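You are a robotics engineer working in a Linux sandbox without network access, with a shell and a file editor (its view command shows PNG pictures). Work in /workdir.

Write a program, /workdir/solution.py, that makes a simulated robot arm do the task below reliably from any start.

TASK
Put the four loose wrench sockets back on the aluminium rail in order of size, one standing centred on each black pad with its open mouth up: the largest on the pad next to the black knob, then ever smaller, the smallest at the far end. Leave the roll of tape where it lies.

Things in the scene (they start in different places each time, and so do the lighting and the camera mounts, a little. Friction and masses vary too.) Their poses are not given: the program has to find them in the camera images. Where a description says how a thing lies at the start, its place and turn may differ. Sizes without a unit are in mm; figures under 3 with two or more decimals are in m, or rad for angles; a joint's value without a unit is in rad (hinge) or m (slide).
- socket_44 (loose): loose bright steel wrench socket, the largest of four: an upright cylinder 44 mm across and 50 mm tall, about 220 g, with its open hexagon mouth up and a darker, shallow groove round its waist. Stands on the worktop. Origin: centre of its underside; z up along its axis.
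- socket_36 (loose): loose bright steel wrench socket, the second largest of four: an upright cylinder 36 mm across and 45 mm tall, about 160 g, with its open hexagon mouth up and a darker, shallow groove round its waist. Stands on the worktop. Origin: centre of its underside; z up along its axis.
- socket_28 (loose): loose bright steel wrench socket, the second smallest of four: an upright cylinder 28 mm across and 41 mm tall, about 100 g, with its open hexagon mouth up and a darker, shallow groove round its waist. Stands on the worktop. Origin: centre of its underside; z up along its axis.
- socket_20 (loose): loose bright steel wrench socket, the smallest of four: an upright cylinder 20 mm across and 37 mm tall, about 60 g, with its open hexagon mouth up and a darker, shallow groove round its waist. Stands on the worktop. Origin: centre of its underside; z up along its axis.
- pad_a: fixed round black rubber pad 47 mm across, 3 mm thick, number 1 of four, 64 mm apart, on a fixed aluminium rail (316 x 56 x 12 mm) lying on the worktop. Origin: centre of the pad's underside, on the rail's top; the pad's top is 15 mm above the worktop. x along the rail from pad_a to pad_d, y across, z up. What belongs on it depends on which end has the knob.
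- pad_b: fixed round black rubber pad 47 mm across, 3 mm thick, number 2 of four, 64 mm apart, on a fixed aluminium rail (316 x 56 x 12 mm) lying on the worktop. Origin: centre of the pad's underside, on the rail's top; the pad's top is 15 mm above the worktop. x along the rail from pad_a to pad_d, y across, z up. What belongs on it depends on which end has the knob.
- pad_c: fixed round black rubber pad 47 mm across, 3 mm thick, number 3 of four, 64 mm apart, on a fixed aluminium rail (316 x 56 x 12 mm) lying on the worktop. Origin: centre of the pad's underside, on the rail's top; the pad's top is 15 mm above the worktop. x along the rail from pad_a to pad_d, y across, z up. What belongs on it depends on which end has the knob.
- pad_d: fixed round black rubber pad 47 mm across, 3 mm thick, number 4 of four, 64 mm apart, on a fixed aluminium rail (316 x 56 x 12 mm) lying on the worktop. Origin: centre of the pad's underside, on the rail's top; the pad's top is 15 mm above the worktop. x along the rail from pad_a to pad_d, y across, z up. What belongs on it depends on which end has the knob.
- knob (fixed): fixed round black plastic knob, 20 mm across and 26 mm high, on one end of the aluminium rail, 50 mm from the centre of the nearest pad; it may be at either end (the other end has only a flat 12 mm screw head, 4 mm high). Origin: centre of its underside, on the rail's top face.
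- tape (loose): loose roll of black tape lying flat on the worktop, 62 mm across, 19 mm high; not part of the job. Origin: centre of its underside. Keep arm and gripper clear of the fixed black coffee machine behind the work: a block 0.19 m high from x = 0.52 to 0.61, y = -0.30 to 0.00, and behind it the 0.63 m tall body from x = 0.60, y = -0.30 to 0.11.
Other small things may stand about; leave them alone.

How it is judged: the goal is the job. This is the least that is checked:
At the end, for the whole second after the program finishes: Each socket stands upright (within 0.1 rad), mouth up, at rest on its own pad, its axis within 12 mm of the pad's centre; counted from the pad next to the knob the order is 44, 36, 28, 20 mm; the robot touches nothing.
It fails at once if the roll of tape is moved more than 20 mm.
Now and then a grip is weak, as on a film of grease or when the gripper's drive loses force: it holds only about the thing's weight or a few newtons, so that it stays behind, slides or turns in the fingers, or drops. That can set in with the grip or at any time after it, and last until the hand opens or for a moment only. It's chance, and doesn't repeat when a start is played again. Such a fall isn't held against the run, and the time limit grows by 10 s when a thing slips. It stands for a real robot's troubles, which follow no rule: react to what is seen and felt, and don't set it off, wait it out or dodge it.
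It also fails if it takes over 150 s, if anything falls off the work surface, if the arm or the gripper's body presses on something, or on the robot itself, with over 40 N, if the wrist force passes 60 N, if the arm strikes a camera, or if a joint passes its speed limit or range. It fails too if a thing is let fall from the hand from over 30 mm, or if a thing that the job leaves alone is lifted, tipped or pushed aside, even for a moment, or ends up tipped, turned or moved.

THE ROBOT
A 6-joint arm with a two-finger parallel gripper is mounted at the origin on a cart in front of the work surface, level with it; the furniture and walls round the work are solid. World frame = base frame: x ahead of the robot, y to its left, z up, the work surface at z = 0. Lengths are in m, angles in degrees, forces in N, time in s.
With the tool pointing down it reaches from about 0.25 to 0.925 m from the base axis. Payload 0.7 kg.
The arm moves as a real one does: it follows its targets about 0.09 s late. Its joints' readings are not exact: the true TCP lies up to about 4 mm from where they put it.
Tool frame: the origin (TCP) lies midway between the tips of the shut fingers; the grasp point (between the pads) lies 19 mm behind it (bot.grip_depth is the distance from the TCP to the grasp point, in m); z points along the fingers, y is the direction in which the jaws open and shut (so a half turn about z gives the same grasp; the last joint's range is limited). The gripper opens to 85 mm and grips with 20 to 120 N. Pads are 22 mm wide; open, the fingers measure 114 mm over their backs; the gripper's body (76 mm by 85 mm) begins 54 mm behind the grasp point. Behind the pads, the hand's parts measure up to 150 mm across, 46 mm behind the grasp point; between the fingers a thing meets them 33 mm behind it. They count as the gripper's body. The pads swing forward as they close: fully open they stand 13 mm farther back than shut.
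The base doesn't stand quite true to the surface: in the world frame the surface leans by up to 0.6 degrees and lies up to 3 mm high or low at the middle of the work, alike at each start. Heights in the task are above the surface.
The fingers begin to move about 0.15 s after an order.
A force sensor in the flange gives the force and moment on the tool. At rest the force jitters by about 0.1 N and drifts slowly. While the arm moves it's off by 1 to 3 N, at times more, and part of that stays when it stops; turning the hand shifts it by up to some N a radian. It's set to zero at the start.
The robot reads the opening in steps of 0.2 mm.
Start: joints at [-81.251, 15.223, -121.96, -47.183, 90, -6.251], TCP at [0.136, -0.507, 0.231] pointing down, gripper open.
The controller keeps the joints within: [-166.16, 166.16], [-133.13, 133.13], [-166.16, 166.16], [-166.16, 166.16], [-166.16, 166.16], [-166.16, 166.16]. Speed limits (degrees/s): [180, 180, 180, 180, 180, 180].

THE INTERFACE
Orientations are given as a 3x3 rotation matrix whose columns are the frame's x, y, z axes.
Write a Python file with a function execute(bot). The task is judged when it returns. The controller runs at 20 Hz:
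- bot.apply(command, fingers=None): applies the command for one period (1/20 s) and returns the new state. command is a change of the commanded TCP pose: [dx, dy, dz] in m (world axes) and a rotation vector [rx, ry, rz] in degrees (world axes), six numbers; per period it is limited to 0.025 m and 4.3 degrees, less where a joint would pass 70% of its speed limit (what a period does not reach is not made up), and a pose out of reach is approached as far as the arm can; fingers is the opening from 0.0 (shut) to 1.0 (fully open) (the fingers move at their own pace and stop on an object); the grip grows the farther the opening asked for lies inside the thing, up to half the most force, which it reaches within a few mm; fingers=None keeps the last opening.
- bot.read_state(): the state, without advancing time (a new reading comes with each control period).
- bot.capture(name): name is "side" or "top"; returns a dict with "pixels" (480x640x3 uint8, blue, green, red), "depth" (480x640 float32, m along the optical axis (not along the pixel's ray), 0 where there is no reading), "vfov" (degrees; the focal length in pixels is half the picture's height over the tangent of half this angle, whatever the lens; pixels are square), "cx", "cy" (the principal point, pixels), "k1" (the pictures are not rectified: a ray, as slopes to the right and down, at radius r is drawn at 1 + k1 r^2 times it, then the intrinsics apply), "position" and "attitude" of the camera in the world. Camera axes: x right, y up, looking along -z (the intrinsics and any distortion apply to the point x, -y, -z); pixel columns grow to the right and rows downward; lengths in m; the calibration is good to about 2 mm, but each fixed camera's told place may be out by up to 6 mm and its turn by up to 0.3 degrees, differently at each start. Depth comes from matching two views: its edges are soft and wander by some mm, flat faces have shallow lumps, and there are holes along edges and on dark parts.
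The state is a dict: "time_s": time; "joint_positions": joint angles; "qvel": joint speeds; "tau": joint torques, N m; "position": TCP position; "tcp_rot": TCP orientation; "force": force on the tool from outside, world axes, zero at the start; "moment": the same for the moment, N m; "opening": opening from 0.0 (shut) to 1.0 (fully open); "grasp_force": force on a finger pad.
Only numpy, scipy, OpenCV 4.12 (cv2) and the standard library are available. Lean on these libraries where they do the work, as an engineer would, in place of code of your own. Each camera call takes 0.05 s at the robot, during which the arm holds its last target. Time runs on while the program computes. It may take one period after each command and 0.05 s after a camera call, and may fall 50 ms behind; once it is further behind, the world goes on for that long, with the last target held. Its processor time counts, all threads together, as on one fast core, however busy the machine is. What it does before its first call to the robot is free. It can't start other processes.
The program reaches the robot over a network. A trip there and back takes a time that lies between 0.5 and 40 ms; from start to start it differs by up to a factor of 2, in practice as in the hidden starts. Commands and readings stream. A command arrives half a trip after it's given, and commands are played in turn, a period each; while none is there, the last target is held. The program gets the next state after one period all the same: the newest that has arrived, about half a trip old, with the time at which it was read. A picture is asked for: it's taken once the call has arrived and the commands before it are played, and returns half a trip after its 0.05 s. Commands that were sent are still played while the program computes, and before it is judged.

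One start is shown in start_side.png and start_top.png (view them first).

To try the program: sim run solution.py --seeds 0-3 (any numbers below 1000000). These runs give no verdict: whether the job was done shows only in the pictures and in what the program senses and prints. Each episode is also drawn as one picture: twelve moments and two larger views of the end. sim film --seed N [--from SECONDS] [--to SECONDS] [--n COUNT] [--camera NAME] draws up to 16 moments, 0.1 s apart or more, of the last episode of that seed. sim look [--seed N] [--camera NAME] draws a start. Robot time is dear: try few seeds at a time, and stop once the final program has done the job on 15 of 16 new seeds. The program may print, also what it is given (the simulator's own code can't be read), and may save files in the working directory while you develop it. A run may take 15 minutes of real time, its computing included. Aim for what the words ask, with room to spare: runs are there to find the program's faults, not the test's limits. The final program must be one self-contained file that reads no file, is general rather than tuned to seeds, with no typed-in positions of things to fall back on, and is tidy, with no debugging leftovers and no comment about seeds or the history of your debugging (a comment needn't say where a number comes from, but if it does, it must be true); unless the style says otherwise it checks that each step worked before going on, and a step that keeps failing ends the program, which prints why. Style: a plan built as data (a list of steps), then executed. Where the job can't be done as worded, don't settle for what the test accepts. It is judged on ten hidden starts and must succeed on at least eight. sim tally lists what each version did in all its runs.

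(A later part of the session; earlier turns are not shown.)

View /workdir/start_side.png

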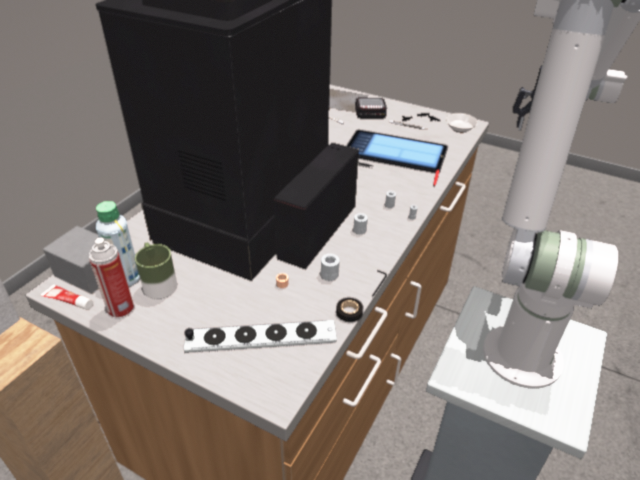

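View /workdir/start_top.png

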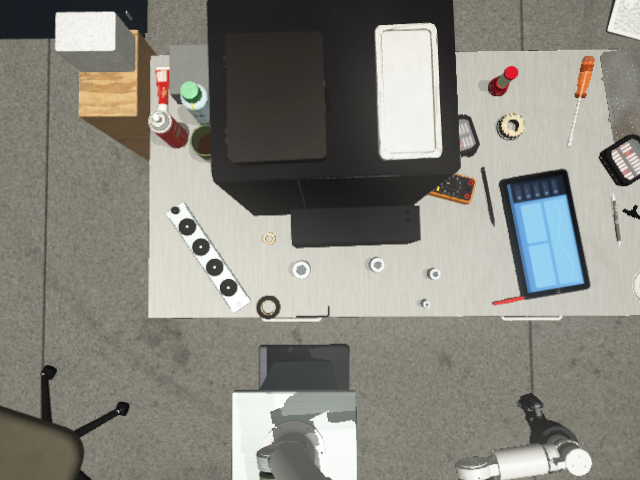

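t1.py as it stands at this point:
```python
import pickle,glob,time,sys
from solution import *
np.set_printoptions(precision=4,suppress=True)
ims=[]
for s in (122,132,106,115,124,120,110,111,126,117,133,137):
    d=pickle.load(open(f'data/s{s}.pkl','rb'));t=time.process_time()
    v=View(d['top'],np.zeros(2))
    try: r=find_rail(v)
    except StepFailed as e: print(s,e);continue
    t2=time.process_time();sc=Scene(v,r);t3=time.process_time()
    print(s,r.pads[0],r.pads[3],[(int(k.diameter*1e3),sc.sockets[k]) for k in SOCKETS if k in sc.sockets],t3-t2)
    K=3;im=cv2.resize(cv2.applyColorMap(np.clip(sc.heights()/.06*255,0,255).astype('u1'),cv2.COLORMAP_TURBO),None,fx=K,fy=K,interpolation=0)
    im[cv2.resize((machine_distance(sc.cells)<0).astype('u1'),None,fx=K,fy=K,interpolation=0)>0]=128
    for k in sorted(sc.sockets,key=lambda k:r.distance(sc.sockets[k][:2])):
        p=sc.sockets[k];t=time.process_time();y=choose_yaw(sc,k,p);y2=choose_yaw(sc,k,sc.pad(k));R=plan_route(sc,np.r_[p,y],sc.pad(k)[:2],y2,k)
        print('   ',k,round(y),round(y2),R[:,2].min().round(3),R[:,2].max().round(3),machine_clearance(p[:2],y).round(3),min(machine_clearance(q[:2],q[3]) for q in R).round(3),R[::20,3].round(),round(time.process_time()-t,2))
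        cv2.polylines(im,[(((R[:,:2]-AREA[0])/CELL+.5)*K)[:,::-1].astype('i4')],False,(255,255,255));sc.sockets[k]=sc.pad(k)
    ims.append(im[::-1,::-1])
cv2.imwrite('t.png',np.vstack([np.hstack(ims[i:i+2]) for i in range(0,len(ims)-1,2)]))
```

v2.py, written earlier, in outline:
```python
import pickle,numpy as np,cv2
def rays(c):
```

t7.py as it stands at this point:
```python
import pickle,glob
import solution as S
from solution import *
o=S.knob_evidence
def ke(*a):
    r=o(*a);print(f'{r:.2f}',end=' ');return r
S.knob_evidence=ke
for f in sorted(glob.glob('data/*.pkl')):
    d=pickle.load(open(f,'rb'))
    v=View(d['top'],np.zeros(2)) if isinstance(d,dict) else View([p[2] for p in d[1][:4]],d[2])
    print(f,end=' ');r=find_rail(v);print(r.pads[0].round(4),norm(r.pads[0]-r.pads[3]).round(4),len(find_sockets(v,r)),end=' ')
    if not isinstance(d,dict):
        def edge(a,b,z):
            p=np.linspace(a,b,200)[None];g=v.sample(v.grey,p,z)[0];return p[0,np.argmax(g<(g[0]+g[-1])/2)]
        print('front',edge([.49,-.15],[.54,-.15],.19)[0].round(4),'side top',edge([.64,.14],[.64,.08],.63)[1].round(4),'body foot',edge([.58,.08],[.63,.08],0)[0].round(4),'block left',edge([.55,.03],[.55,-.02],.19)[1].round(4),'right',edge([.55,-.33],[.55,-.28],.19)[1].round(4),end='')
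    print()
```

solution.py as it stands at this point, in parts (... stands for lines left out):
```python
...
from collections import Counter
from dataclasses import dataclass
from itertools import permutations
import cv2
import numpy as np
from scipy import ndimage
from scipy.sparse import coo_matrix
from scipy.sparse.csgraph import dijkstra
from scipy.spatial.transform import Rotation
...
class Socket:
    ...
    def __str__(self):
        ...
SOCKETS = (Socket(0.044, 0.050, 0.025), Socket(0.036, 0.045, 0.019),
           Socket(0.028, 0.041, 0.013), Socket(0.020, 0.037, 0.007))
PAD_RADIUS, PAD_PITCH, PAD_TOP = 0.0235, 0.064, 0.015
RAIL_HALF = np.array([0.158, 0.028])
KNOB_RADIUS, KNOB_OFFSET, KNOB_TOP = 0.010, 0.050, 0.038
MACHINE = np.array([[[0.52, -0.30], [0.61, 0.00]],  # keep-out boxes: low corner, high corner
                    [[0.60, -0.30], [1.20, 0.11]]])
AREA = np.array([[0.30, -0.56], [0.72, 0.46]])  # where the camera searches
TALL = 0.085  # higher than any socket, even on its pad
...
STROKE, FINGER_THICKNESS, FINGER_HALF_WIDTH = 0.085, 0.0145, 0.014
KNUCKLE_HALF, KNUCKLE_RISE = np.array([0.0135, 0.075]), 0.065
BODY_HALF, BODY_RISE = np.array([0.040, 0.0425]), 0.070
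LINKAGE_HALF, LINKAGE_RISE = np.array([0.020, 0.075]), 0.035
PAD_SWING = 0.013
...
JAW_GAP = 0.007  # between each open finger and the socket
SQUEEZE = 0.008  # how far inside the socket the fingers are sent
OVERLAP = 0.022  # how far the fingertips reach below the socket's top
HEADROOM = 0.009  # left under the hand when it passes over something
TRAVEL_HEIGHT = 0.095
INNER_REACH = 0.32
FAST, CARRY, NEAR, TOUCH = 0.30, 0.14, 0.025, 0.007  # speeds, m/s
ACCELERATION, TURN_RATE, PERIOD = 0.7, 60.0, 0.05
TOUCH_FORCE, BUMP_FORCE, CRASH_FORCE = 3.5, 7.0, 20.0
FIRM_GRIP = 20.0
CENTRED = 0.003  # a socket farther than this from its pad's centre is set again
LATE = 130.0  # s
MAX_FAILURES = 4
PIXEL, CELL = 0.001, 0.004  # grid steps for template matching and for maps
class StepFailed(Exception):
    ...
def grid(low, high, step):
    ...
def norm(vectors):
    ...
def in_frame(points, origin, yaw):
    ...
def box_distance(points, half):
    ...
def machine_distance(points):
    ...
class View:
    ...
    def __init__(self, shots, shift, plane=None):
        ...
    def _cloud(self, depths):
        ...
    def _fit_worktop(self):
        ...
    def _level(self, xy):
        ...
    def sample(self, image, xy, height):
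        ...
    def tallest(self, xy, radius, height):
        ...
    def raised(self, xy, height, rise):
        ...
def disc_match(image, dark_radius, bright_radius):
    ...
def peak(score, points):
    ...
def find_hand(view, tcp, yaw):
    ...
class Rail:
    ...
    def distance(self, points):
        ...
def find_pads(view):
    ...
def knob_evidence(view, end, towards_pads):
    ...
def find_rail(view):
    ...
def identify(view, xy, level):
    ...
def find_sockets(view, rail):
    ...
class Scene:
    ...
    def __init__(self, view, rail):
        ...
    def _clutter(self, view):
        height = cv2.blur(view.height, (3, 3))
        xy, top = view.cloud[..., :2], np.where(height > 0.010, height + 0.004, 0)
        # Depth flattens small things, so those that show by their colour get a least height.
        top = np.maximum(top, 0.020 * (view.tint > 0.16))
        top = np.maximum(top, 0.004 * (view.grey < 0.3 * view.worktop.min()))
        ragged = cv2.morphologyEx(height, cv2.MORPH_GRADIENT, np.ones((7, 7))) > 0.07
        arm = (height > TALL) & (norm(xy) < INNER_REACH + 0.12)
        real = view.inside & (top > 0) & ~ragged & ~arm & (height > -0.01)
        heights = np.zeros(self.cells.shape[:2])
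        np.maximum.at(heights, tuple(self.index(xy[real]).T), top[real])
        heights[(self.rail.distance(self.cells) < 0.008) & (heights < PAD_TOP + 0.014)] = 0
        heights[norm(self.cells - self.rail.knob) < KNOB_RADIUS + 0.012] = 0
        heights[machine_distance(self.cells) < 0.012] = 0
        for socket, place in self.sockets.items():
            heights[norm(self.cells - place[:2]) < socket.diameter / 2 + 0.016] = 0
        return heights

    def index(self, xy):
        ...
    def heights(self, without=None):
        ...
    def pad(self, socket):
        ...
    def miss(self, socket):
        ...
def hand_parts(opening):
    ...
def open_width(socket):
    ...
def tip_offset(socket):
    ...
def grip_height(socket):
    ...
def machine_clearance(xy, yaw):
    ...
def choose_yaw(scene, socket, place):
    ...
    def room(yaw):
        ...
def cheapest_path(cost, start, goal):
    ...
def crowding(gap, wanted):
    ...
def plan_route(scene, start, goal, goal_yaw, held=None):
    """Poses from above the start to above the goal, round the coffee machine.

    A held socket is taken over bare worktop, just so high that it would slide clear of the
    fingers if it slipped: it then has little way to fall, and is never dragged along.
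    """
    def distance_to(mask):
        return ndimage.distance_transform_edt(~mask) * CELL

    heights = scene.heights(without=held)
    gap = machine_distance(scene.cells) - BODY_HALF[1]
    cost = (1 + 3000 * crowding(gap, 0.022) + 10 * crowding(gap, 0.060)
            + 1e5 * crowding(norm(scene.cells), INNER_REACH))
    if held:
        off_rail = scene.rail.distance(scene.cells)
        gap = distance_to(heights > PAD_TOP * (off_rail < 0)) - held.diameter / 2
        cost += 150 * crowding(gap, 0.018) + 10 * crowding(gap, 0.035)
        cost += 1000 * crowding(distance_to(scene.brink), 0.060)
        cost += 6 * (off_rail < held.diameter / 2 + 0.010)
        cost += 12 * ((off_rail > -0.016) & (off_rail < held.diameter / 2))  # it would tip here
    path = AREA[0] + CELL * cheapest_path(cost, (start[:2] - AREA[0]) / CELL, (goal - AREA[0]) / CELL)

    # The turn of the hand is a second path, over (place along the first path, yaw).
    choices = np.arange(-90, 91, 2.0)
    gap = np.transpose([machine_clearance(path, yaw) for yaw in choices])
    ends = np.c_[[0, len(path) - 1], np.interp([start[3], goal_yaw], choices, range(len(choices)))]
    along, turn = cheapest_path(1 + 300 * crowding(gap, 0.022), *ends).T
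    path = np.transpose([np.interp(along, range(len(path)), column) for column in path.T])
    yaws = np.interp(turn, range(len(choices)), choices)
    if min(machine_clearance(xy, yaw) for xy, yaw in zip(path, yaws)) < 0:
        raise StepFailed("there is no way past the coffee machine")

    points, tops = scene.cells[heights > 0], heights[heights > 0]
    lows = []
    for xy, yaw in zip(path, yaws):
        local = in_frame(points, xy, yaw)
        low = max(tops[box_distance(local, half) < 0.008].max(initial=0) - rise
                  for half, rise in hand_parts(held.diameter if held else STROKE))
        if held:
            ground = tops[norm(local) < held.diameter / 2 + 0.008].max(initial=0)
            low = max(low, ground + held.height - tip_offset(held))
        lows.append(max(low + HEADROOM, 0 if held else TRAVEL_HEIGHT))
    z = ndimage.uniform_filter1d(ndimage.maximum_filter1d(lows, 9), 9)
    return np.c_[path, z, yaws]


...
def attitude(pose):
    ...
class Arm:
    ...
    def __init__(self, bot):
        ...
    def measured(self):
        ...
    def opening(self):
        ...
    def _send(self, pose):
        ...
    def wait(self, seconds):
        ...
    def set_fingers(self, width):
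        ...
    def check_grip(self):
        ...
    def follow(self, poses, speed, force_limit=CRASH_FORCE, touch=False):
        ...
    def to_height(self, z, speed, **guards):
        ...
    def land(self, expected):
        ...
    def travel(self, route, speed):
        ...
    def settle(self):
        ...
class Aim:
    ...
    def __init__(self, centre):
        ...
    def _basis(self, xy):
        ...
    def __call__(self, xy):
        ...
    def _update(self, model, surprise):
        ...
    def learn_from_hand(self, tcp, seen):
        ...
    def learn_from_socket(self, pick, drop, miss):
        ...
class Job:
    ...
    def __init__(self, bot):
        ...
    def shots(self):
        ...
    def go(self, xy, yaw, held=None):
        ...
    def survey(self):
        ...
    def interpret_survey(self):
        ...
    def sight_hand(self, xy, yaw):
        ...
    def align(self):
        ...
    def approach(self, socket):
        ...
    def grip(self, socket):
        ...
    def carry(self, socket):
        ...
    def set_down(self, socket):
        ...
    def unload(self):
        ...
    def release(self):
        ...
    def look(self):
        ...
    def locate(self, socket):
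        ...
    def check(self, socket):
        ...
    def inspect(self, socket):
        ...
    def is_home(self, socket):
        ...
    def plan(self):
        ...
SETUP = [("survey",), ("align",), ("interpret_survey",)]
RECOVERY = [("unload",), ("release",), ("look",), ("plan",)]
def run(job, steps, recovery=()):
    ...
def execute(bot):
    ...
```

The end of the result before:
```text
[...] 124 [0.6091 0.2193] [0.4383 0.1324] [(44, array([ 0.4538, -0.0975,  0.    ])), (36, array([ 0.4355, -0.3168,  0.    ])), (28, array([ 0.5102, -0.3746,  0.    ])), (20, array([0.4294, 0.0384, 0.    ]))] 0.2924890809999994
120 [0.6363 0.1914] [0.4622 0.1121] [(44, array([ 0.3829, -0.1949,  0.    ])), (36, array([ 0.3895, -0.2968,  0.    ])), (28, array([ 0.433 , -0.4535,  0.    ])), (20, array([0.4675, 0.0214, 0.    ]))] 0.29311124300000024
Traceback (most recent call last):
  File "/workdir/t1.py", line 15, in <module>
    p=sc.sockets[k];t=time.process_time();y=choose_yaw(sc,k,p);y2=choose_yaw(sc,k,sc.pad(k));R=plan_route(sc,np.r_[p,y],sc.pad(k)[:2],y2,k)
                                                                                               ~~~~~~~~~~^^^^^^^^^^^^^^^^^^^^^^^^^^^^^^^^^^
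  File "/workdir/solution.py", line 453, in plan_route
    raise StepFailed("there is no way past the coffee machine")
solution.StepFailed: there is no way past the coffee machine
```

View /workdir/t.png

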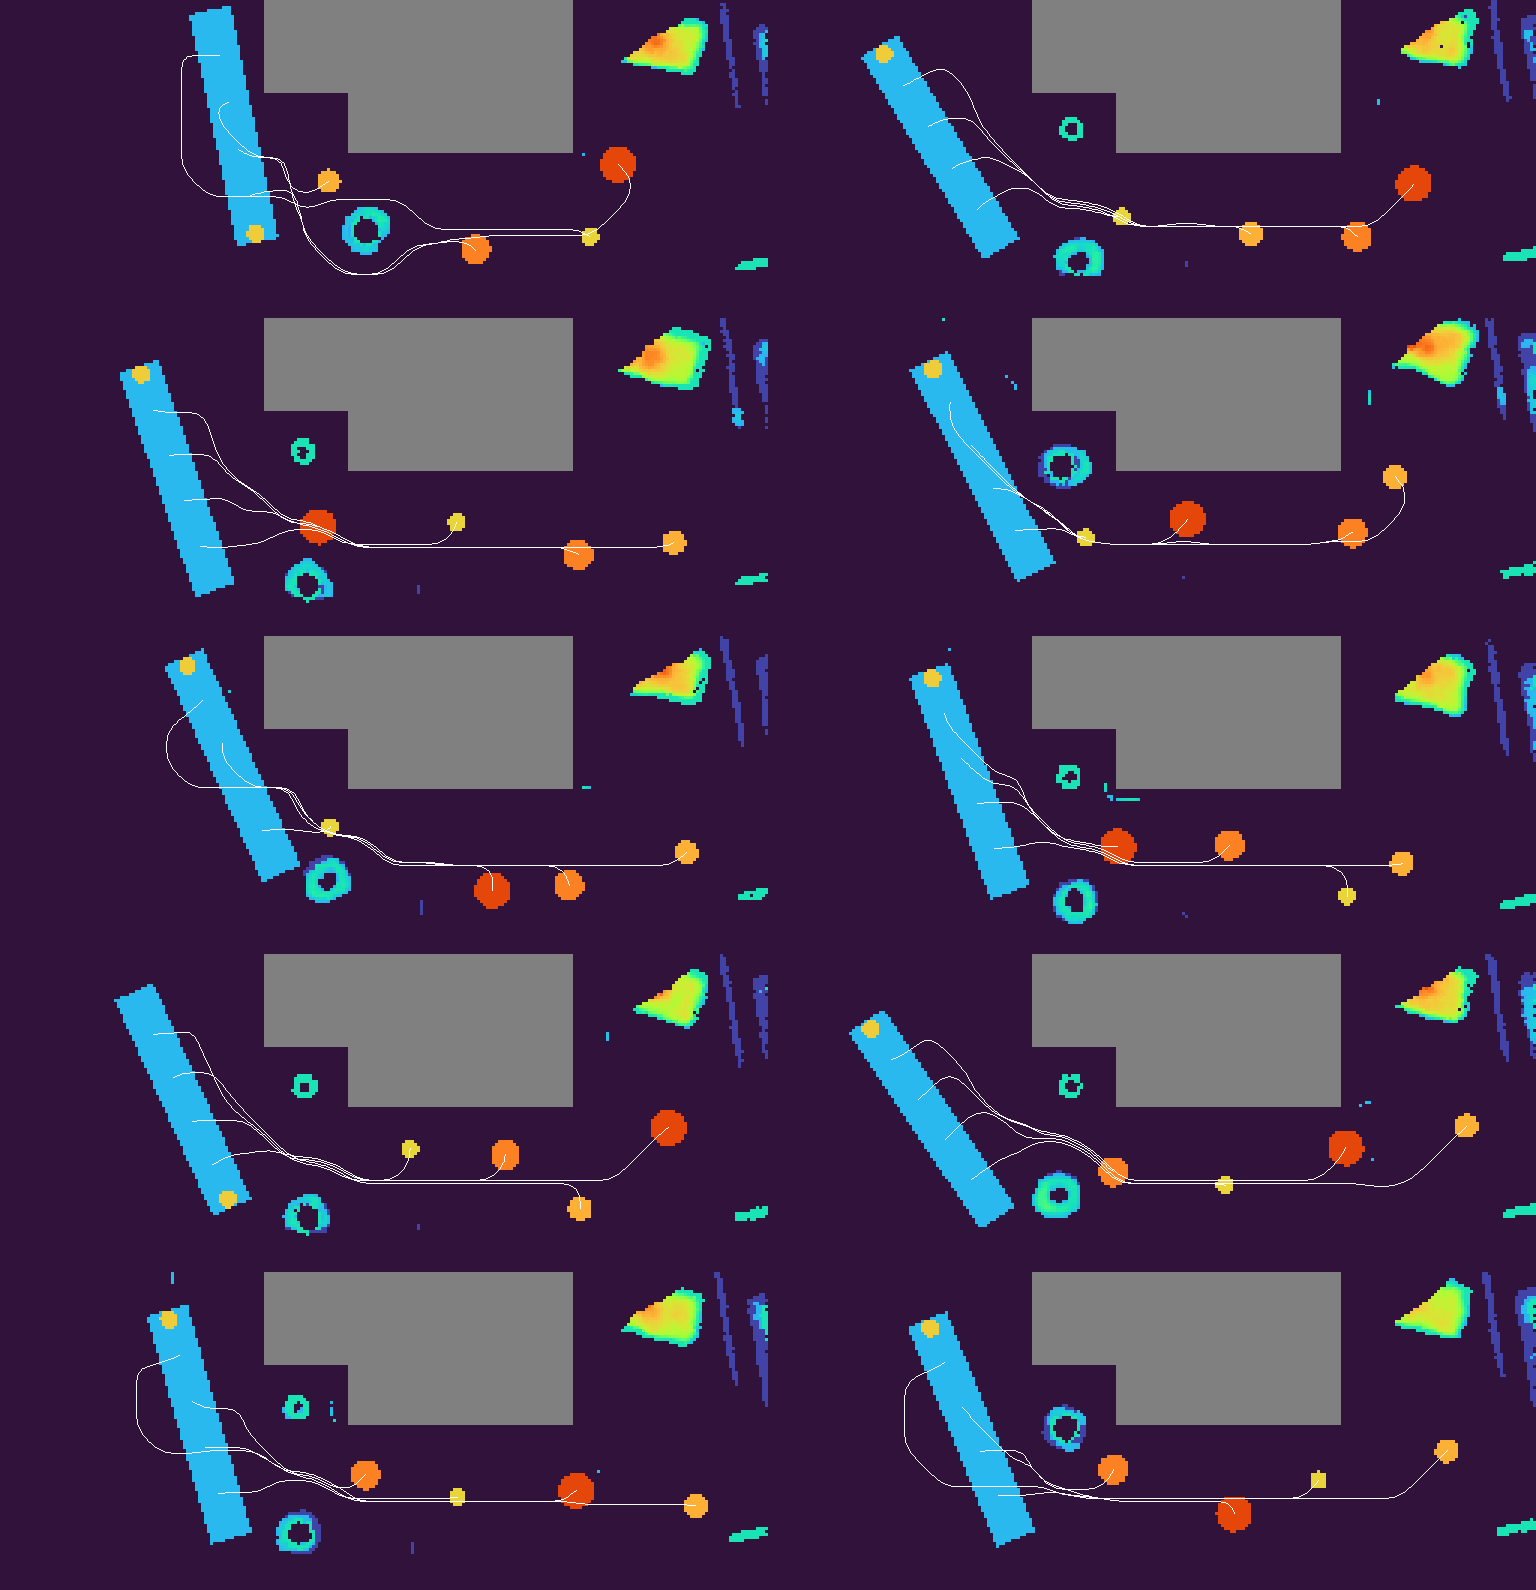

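```bash
cd /workdir; python3 - <<'E'
s=open('solution.py').read()
a='''    gap = machine_distance(scene.cells) - BODY_HALF[1]
'''
assert a in s
s=s.replace(a,a+'''    for end, yaw in ((start[:2], start[3]), (goal, goal_yaw)):  # where the turn is not free
        near = norm(scene.cells - end) < 0.05
        gap[near] = np.minimum(gap[near], machine_clearance(scene.cells[near], yaw))
''')
open('solution.py','w').write(s)
E
cat > fuzz.py <<'E'
import pickle,glob,copy,sys
from solution import *
from multiprocessing import Pool
def one(f):
    d=pickle.load(open(f,'rb'));rng=np.random.default_rng(1);out=[]
    sh=d['top'] if isinstance(d,dict) else [p[2] for p in d[1][:4]]
    for t in range(3):
        v=View(sh,rng.uniform(-.006,.006,2)*(t>0)+(0 if isinstance(d,dict) else d[2]));r=find_rail(v);sc=Scene(v,r);look=np.array([.305,.111,.095,0])
        for k in sorted(sc.sockets,key=lambda k:r.distance(sc.sockets[k][:2])):
            p=sc.sockets[k];g=sc.pad(k)
            try:
                y=choose_yaw(sc,k,p);y2=choose_yaw(sc,k,g)
                Rs=[plan_route(sc,look,p[:2],y),plan_route(sc,np.r_[p,y],g[:2],y2,k)]
                sc.sockets[k]=g;Rs.append(plan_route(sc,np.r_[g,y2],look[:2],0))
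                c=min(machine_clearance(q[:2],q[3]) for R in Rs for q in R);e=min(machine_clearance(p[:2],y),machine_clearance(g[:2],y2))
                if c<.010 or Rs[1][:,2].max()>.08: out.append(f'{f} {t} {k} route {c*1e3:.0f} ends {e*1e3:.0f} yaw {y:.0f} {y2:.0f} zmax {Rs[1][:,2].max():.3f}')
            except StepFailed as e: out.append(f'{f} {t} {k} FAIL {e} {p} {g}');sc.sockets[k]=g
    return out
with Pool(4) as P:
    for o in P.map(one,sorted(glob.glob('data/*.pkl'))):
        for l in o: print(l)
E
OMP_NUM_THREADS=1 python3 fuzz.py; python3 t1.py >/dev/null
python3 - <<'E'
import pickle,glob,numpy as np,sys
sys.path.insert(0,'/workdir')
from v2 import cloud
R=[]
for f in glob.glob('/workdir/data/s*.pkl'):
    P=cloud(pickle.load(open(f,'rb'))['side']);x,y,z=np.moveaxis(P,-1,0)
    R.append([np.median(y[(x>.63)&(x<.75)&(z>a)&(z<a+.1)&(abs(y-.11)<.03)]) for a in(.02,.15,.3)]+[np.median(x[(abs(x-.52)<.03)&(z>.07)&(z<.16)&(y<-.03)&(y>-.27)]),np.median(x[(abs(x-.6)<.03)&(z>.1)&(z<.4)&(y<.09)&(y>.02)])])
print(np.mean(R,0),np.std(R,0))
E
```

View /workdir/t.png

```text
data/run_43421.pkl 0 the 36 mm socket route 10 ends 10 yaw 28 -70 zmax 0.067
data/run_43421.pkl 2 the 36 mm socket route 9 ends 9 yaw 28 -65 zmax 0.067
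data/run_46033.pkl 0 the 28 mm socket route 18 ends 18 yaw 13 13 zmax 0.109
data/run_46033.pkl 0 the 20 mm socket route 17 ends 17 yaw 10 13 zmax 0.105
data/run_46033.pkl 1 the 28 mm socket route 20 ends 24 yaw 13 13 zmax 0.109
data/run_46033.pkl 1 the 20 mm socket route 16 ends 16 yaw 25 13 zmax 0.105
data/run_46033.pkl 2 the 28 mm socket route 18 ends 18 yaw 13 13 zmax 0.109
data/run_46033.pkl 2 the 20 mm socket route 17 ends 17 yaw 13 13 zmax 0.105
data/s120.pkl 0 the 36 mm socket route 6 ends 6 yaw 24 -5 zmax 0.067
data/s120.pkl 2 the 36 mm socket route 8 ends 8 yaw 24 -5 zmax 0.067
data/s122.pkl 0 the 28 mm socket route 6 ends 6 yaw -30 -70 zmax 0.064
data/s122.pkl 2 the 28 mm socket route 8 ends 8 yaw -25 -70 zmax 0.064
[0.09795894 0.10112127 0.10099001 0.52459902 0.60446022] [0.00567463 0.00539958 0.00542481 0.00450645 0.00392528]
```

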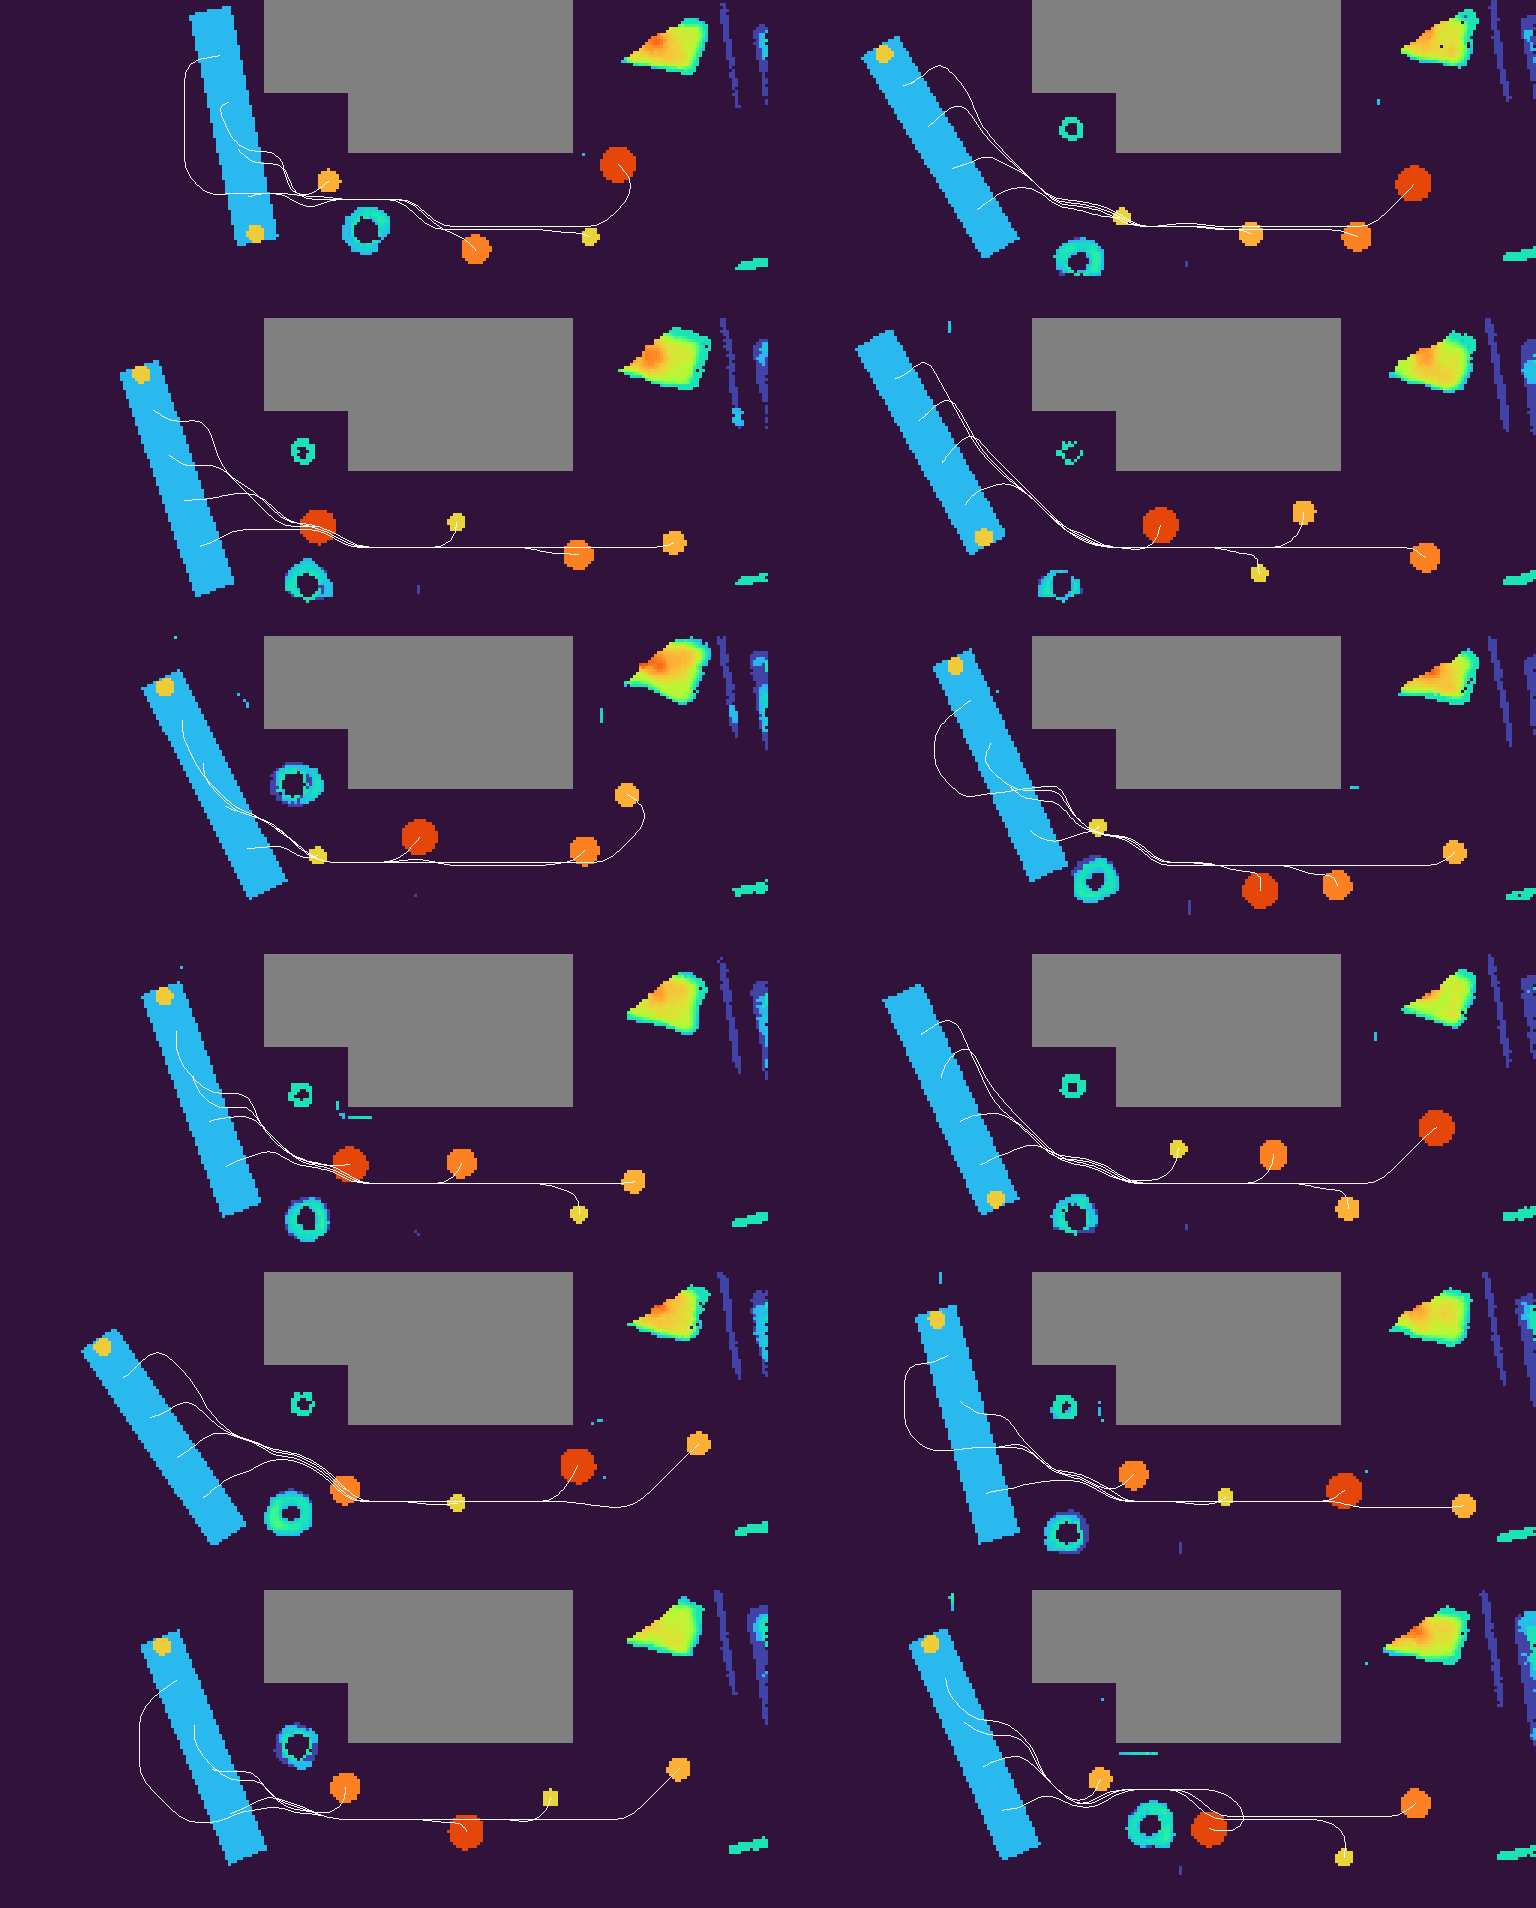

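```bash
cd /workdir; python3 - <<'E'
s=open('solution.py').read()
a=s[s.index("        top = np.maximum(top, 0.020 * (view.tint"):s.index("        ragged =")]
s=s.replace(a,'''        black = (view.grey < 0.3 * view.worktop.min()) & (height > 0.004)
        top = np.maximum(top, 0.020 * (black | (view.tint > 0.16)))
''')
open('solution.py','w').write(s)
E
rm data/run_43[5-7]*; python3 mkdev.py; sim run dev.py --seeds 122,120,132,106,115,137
```

```text
seed 122: ran (79.15 s, 2.74 s of it while the program computed)
  peaks (forces smoothed over 0.04 s; joint_speed as a share of its limit): {'wrist_N': 9.81, 'joint_speed': 0.43}
  printed:
    shift [4.3 4.7] [ 0.3  0.   5.6 -0. ]
      11.0 grip the 28 mm socket open 26.1 F 60 yaw -35 | carry Fmin 60 | down dz -0.1 peak 9 | miss [ 1. -0.] aim [-0.1  0.1  7.9  0. ]
      26.5 grip the 36 mm socket open 34.3 F 60 yaw 12 | carry Fmin 60 | down dz 0.5 peak 11 | miss [1.5 2. ] aim [ 0.3 -0.5  8.9 -2.6]
      43.1 grip the 20 mm socket open 17.9 F 59 yaw 12 | carry Fmin 59 | down dz 0.5 peak 6 | miss [-0.6  1.7] aim [ 0.8 -0.6  8.1 -4.2]
      64.5 grip the 44 mm socket open 42.0 F 62 yaw 60 | carry Fmin 62 | down dz 2.4 peak 11 | miss [0.7 0.8] aim [ 0.8 -0.5  8.4 -5. ]
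    Done: the four sockets stand in order, within 2.5 mm of their pads' centres.
    end {36: 2.5, 44: 1.1, 28: 1.0, 20: 1.8}
    tag 43598
seed 120: ran (78.27 s, 2.78 s of it while the program computed)
  peaks (forces smoothed over 0.04 s; joint_speed as a share of its limit): {'wrist_N': 14.93, 'joint_speed': 0.46}
  printed:
    shift [-0.1  8.1] [ 0.3  0.   4.2 -0. ]
      10.9 grip the 20 mm socket open 18.1 F 59 yaw -10 | carry Fmin 59 | down dz 0.2 peak 14 | miss [ 1.3 -1.1] aim [-0.6  0.2  8.5  0.4]
      24.8 grip the 44 mm socket open 42.3 F 61 yaw 24 | carry Fmin 61 | down dz 0.2 peak 8 | miss [-0.1  0.2] aim [-0.5  0.2  8.1  0.3]
      44.0 grip the 36 mm socket open 34.1 F 60 yaw 24 | carry Fmin 60 | down dz 0.9 peak 8 | miss [ 0.4 -0.6] aim [-0.4  0.4  8.4  0.3]
      62.4 grip the 28 mm socket open 26.1 F 60 yaw 24 | carry Fmin 60 | down dz 1.9 peak 12 | miss [-0.3 -0.8] aim [-0.4  0.5  8.   0.4]
    Done: the four sockets stand in order, within 1.7 mm of their pads' centres.
    end {44: 0.2, 36: 0.7, 28: 0.9, 20: 1.7}
    tag 45779
seed 132: ran (90.15 s, 3.59 s of it while the program computed)
  peaks (forces smoothed over 0.04 s; joint_speed as a share of its limit): {'wrist_N': 13.73, 'joint_speed': 0.46}
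  printed:
    shift [-5.9  7.5] [ 0.2  0.   3.6 -0. ]
      11.2 grip the 20 mm socket open 18.1 F 59 yaw 40 | carry Fmin 59 | down dz 0.4 peak 14 | miss [ 0.8 -0.2] aim [-0.1  0.1  5.5 -0.3]
      25.7 grip the 28 mm socket open 26.1 F 59 yaw 31 | carry Fmin 59 | down dz 0.8 peak 11 | miss [0.9 0.7] aim [-0.3  0.   6.8 -1.6]
      42.6 grip the 36 mm socket open 34.1 F 61 yaw 31 | carry Fmin 60 | down dz 1.4 peak 9 | miss [-0.3  0.1] aim [-0.3  0.   6.5 -1.6]
      61.5 grip the 44 mm socket open 42.0 F 62 yaw 31 | carry Fmin 1362.1 s: carry failed: the grip on the 44 mm socket is weak (13 N)
      73.0 grip the 44 mm socket open 42.0 F 62 yaw 31 | carry Fmin 61 | down dz 2.1 peak 6 | miss [-1.1 -1.2] aim [-0.2  0.1  6.  -0.8]
    Done: the four sockets stand in order, within 1.6 mm of their pads' centres.
    end {28: 1.2, 36: 0.4, 20: 0.8, 44: 1.6}
    tag 45717
seed 106: ran (96.78 s, 3.71 s of it while the program computed)
  peaks (forces smoothed over 0.04 s; joint_speed as a share of its limit): {'wrist_N': 12.68, 'joint_speed': 0.49}
  printed:
    shift [0.5 5.6] [ 0.4  0.   6.2 -0. ]
      11.3 grip the 44 mm socket open 42.3 F 61 yaw 19 | carry Fmin 61 | down dz 0.0 peak 7 | miss [0.3 1.2] aim [ 0.4 -0.3  6.  -2. ]
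      27.1 grip the 20 mm socket open 18.1 F 59 yaw 19 | carry Fmin 59 | down dz 1.1 peak 13 | miss [1.8 0.4] aim [-0.  -0.7  9.  -2.3]
      42.8 grip the 36 mm socket open 34.1 F 61 yaw 19 | carry Fmin 1543.4 s: carry failed: the grip on the 36 mm socket is weak (15 N)
      52.9 grip the 36 mm socket open 34.1 F 61 yaw 19 | carry Fmin 553.5 s: carry failed: the grip on the 36 mm socket is weak (5 N)
      63.4 grip the 36 mm socket open 34.1 F 61 yaw 19 | carry Fmin 60 | down dz 1.4 peak 7 | miss [-0.4  0.4] aim [ 0.1 -0.8  8.6 -2.2]
      81.5 grip the 28 mm socket open 26.1 F 60 yaw 19 | carry Fmin 60 | down dz 2.2 peak 12 | miss [ 0.  -0.1] aim [ 0.  -0.7  8.6 -2.2]
    Done: the four sockets stand in order, within 1.9 mm of their pads' centres.
    end {36: 0.5, 44: 1.2, 28: 0.1, 20: 1.9}
    tag 42660
seed 115: ran (92.97 s, 3.22 s of it while the program computed)
  peaks (forces smoothed over 0.04 s; joint_speed as a share of its limit): {'wrist_N': 10.46, 'joint_speed': 0.45}
  printed:
    shift [1.9 3.4] [ 0.4  0.   6.2 -0. ]
      10.7 grip the 44 mm socket open 42.3 F 61 yaw 29 | carry Fmin 61 | down dz 0.8 peak 12 | miss [1.7 0.8] aim [-0.2 -0.3 10.1 -2.5]
      26.0 grip the 20 mm socket open 18.1 F 59 yaw 29 | carry Fmin 59 | down dz 0.1 peak 5 | miss [-0.7  0.3] aim [-0.1 -0.3  9.2 -2.3]
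      44.3 grip the 28 mm socket open 26.1 F 60 yaw -0 | carry Fmin 60 | down dz 1.0 peak 10 | miss [-0.1 -0.1] aim [-0.1 -0.2  9.  -2.3]
      63.4 grip the 36 mm socket open 34.1 F 61 yaw 29 | carry Fmin 1466.2 s: carry failed: the grip on the 36 mm socket is weak (14 N)
      78.7 grip the 36 mm socket open 34.1 F 60 yaw 29 | carry Fmin 60 | down dz 0.7 peak 9 | miss [0.8 0.4] aim [-0.1 -0.1  9.3 -2.8]
    Done: the four sockets stand in order, within 1.9 mm of their pads' centres.
    end {28: 0.2, 36: 0.9, 44: 1.9, 20: 0.7}
    tag 44376
seed 137: ran (91.95 s, 3.32 s of it while the program computed)
  peaks (forces smoothed over 0.04 s; joint_speed as a share of its limit): {'wrist_N': 12.4, 'joint_speed': 0.48}
  printed:
    shift [ 4.9 -1.2] [ 0.2  0.   3.1 -0. ]
      10.8 grip the 28 mm socket open 26.1 F 60 yaw -20 | carry Fmin 60 | down dz 0.3 peak 10 | miss [1.5 0.9] aim [-0.3 -0.8  6.1 -1.4]
      25.1 grip the 44 mm socket open 42.3 F 61 yaw 45 | carry Fmin 34 | down dz 0.2 peak 6 | miss [-0.  -0.5] aim [-0.4 -0.9  6.6 -0.7]
      43.3 grip the 20 mm socket open 17.9 F 59 yaw 24 | carry Fmin 1947.0 s: carry failed: the grip on the 20 mm socket is weak (19 N)
      59.2 grip the 20 mm socket open 18.1 F 59 yaw 35 | carry Fmin 59 | down dz 0.4 peak 14 | miss [ 1.4 -0.1] aim [-0.6 -0.8  7.4 -0.6]
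      74.1 grip the 36 mm socket open 34.1 F 61 yaw 24 | carry Fmin 60 | down dz 1.9 peak 9 | miss [-0.3  0.5] aim [-0.5 -0.8  7.1 -0.8]
    Done: the four sockets stand in order, within 1.8 mm of their pads' centres.
    end {36: 0.5, 44: 0.5, 28: 1.8, 20: 1.3}
    tag 43584
seed 106 drawn, picture: /workdir/pics/film_48_106.png
seed 115 drawn, picture: /workdir/pics/film_48_115.png
seed 120 drawn, picture: /workdir/pics/film_48_120.png
seed 122 drawn, picture: /workdir/pics/film_48_122.png
seed 132 drawn, picture: /workdir/pics/film_48_132.png
seed 137 drawn, picture: /workdir/pics/film_48_137.png
6 run
```

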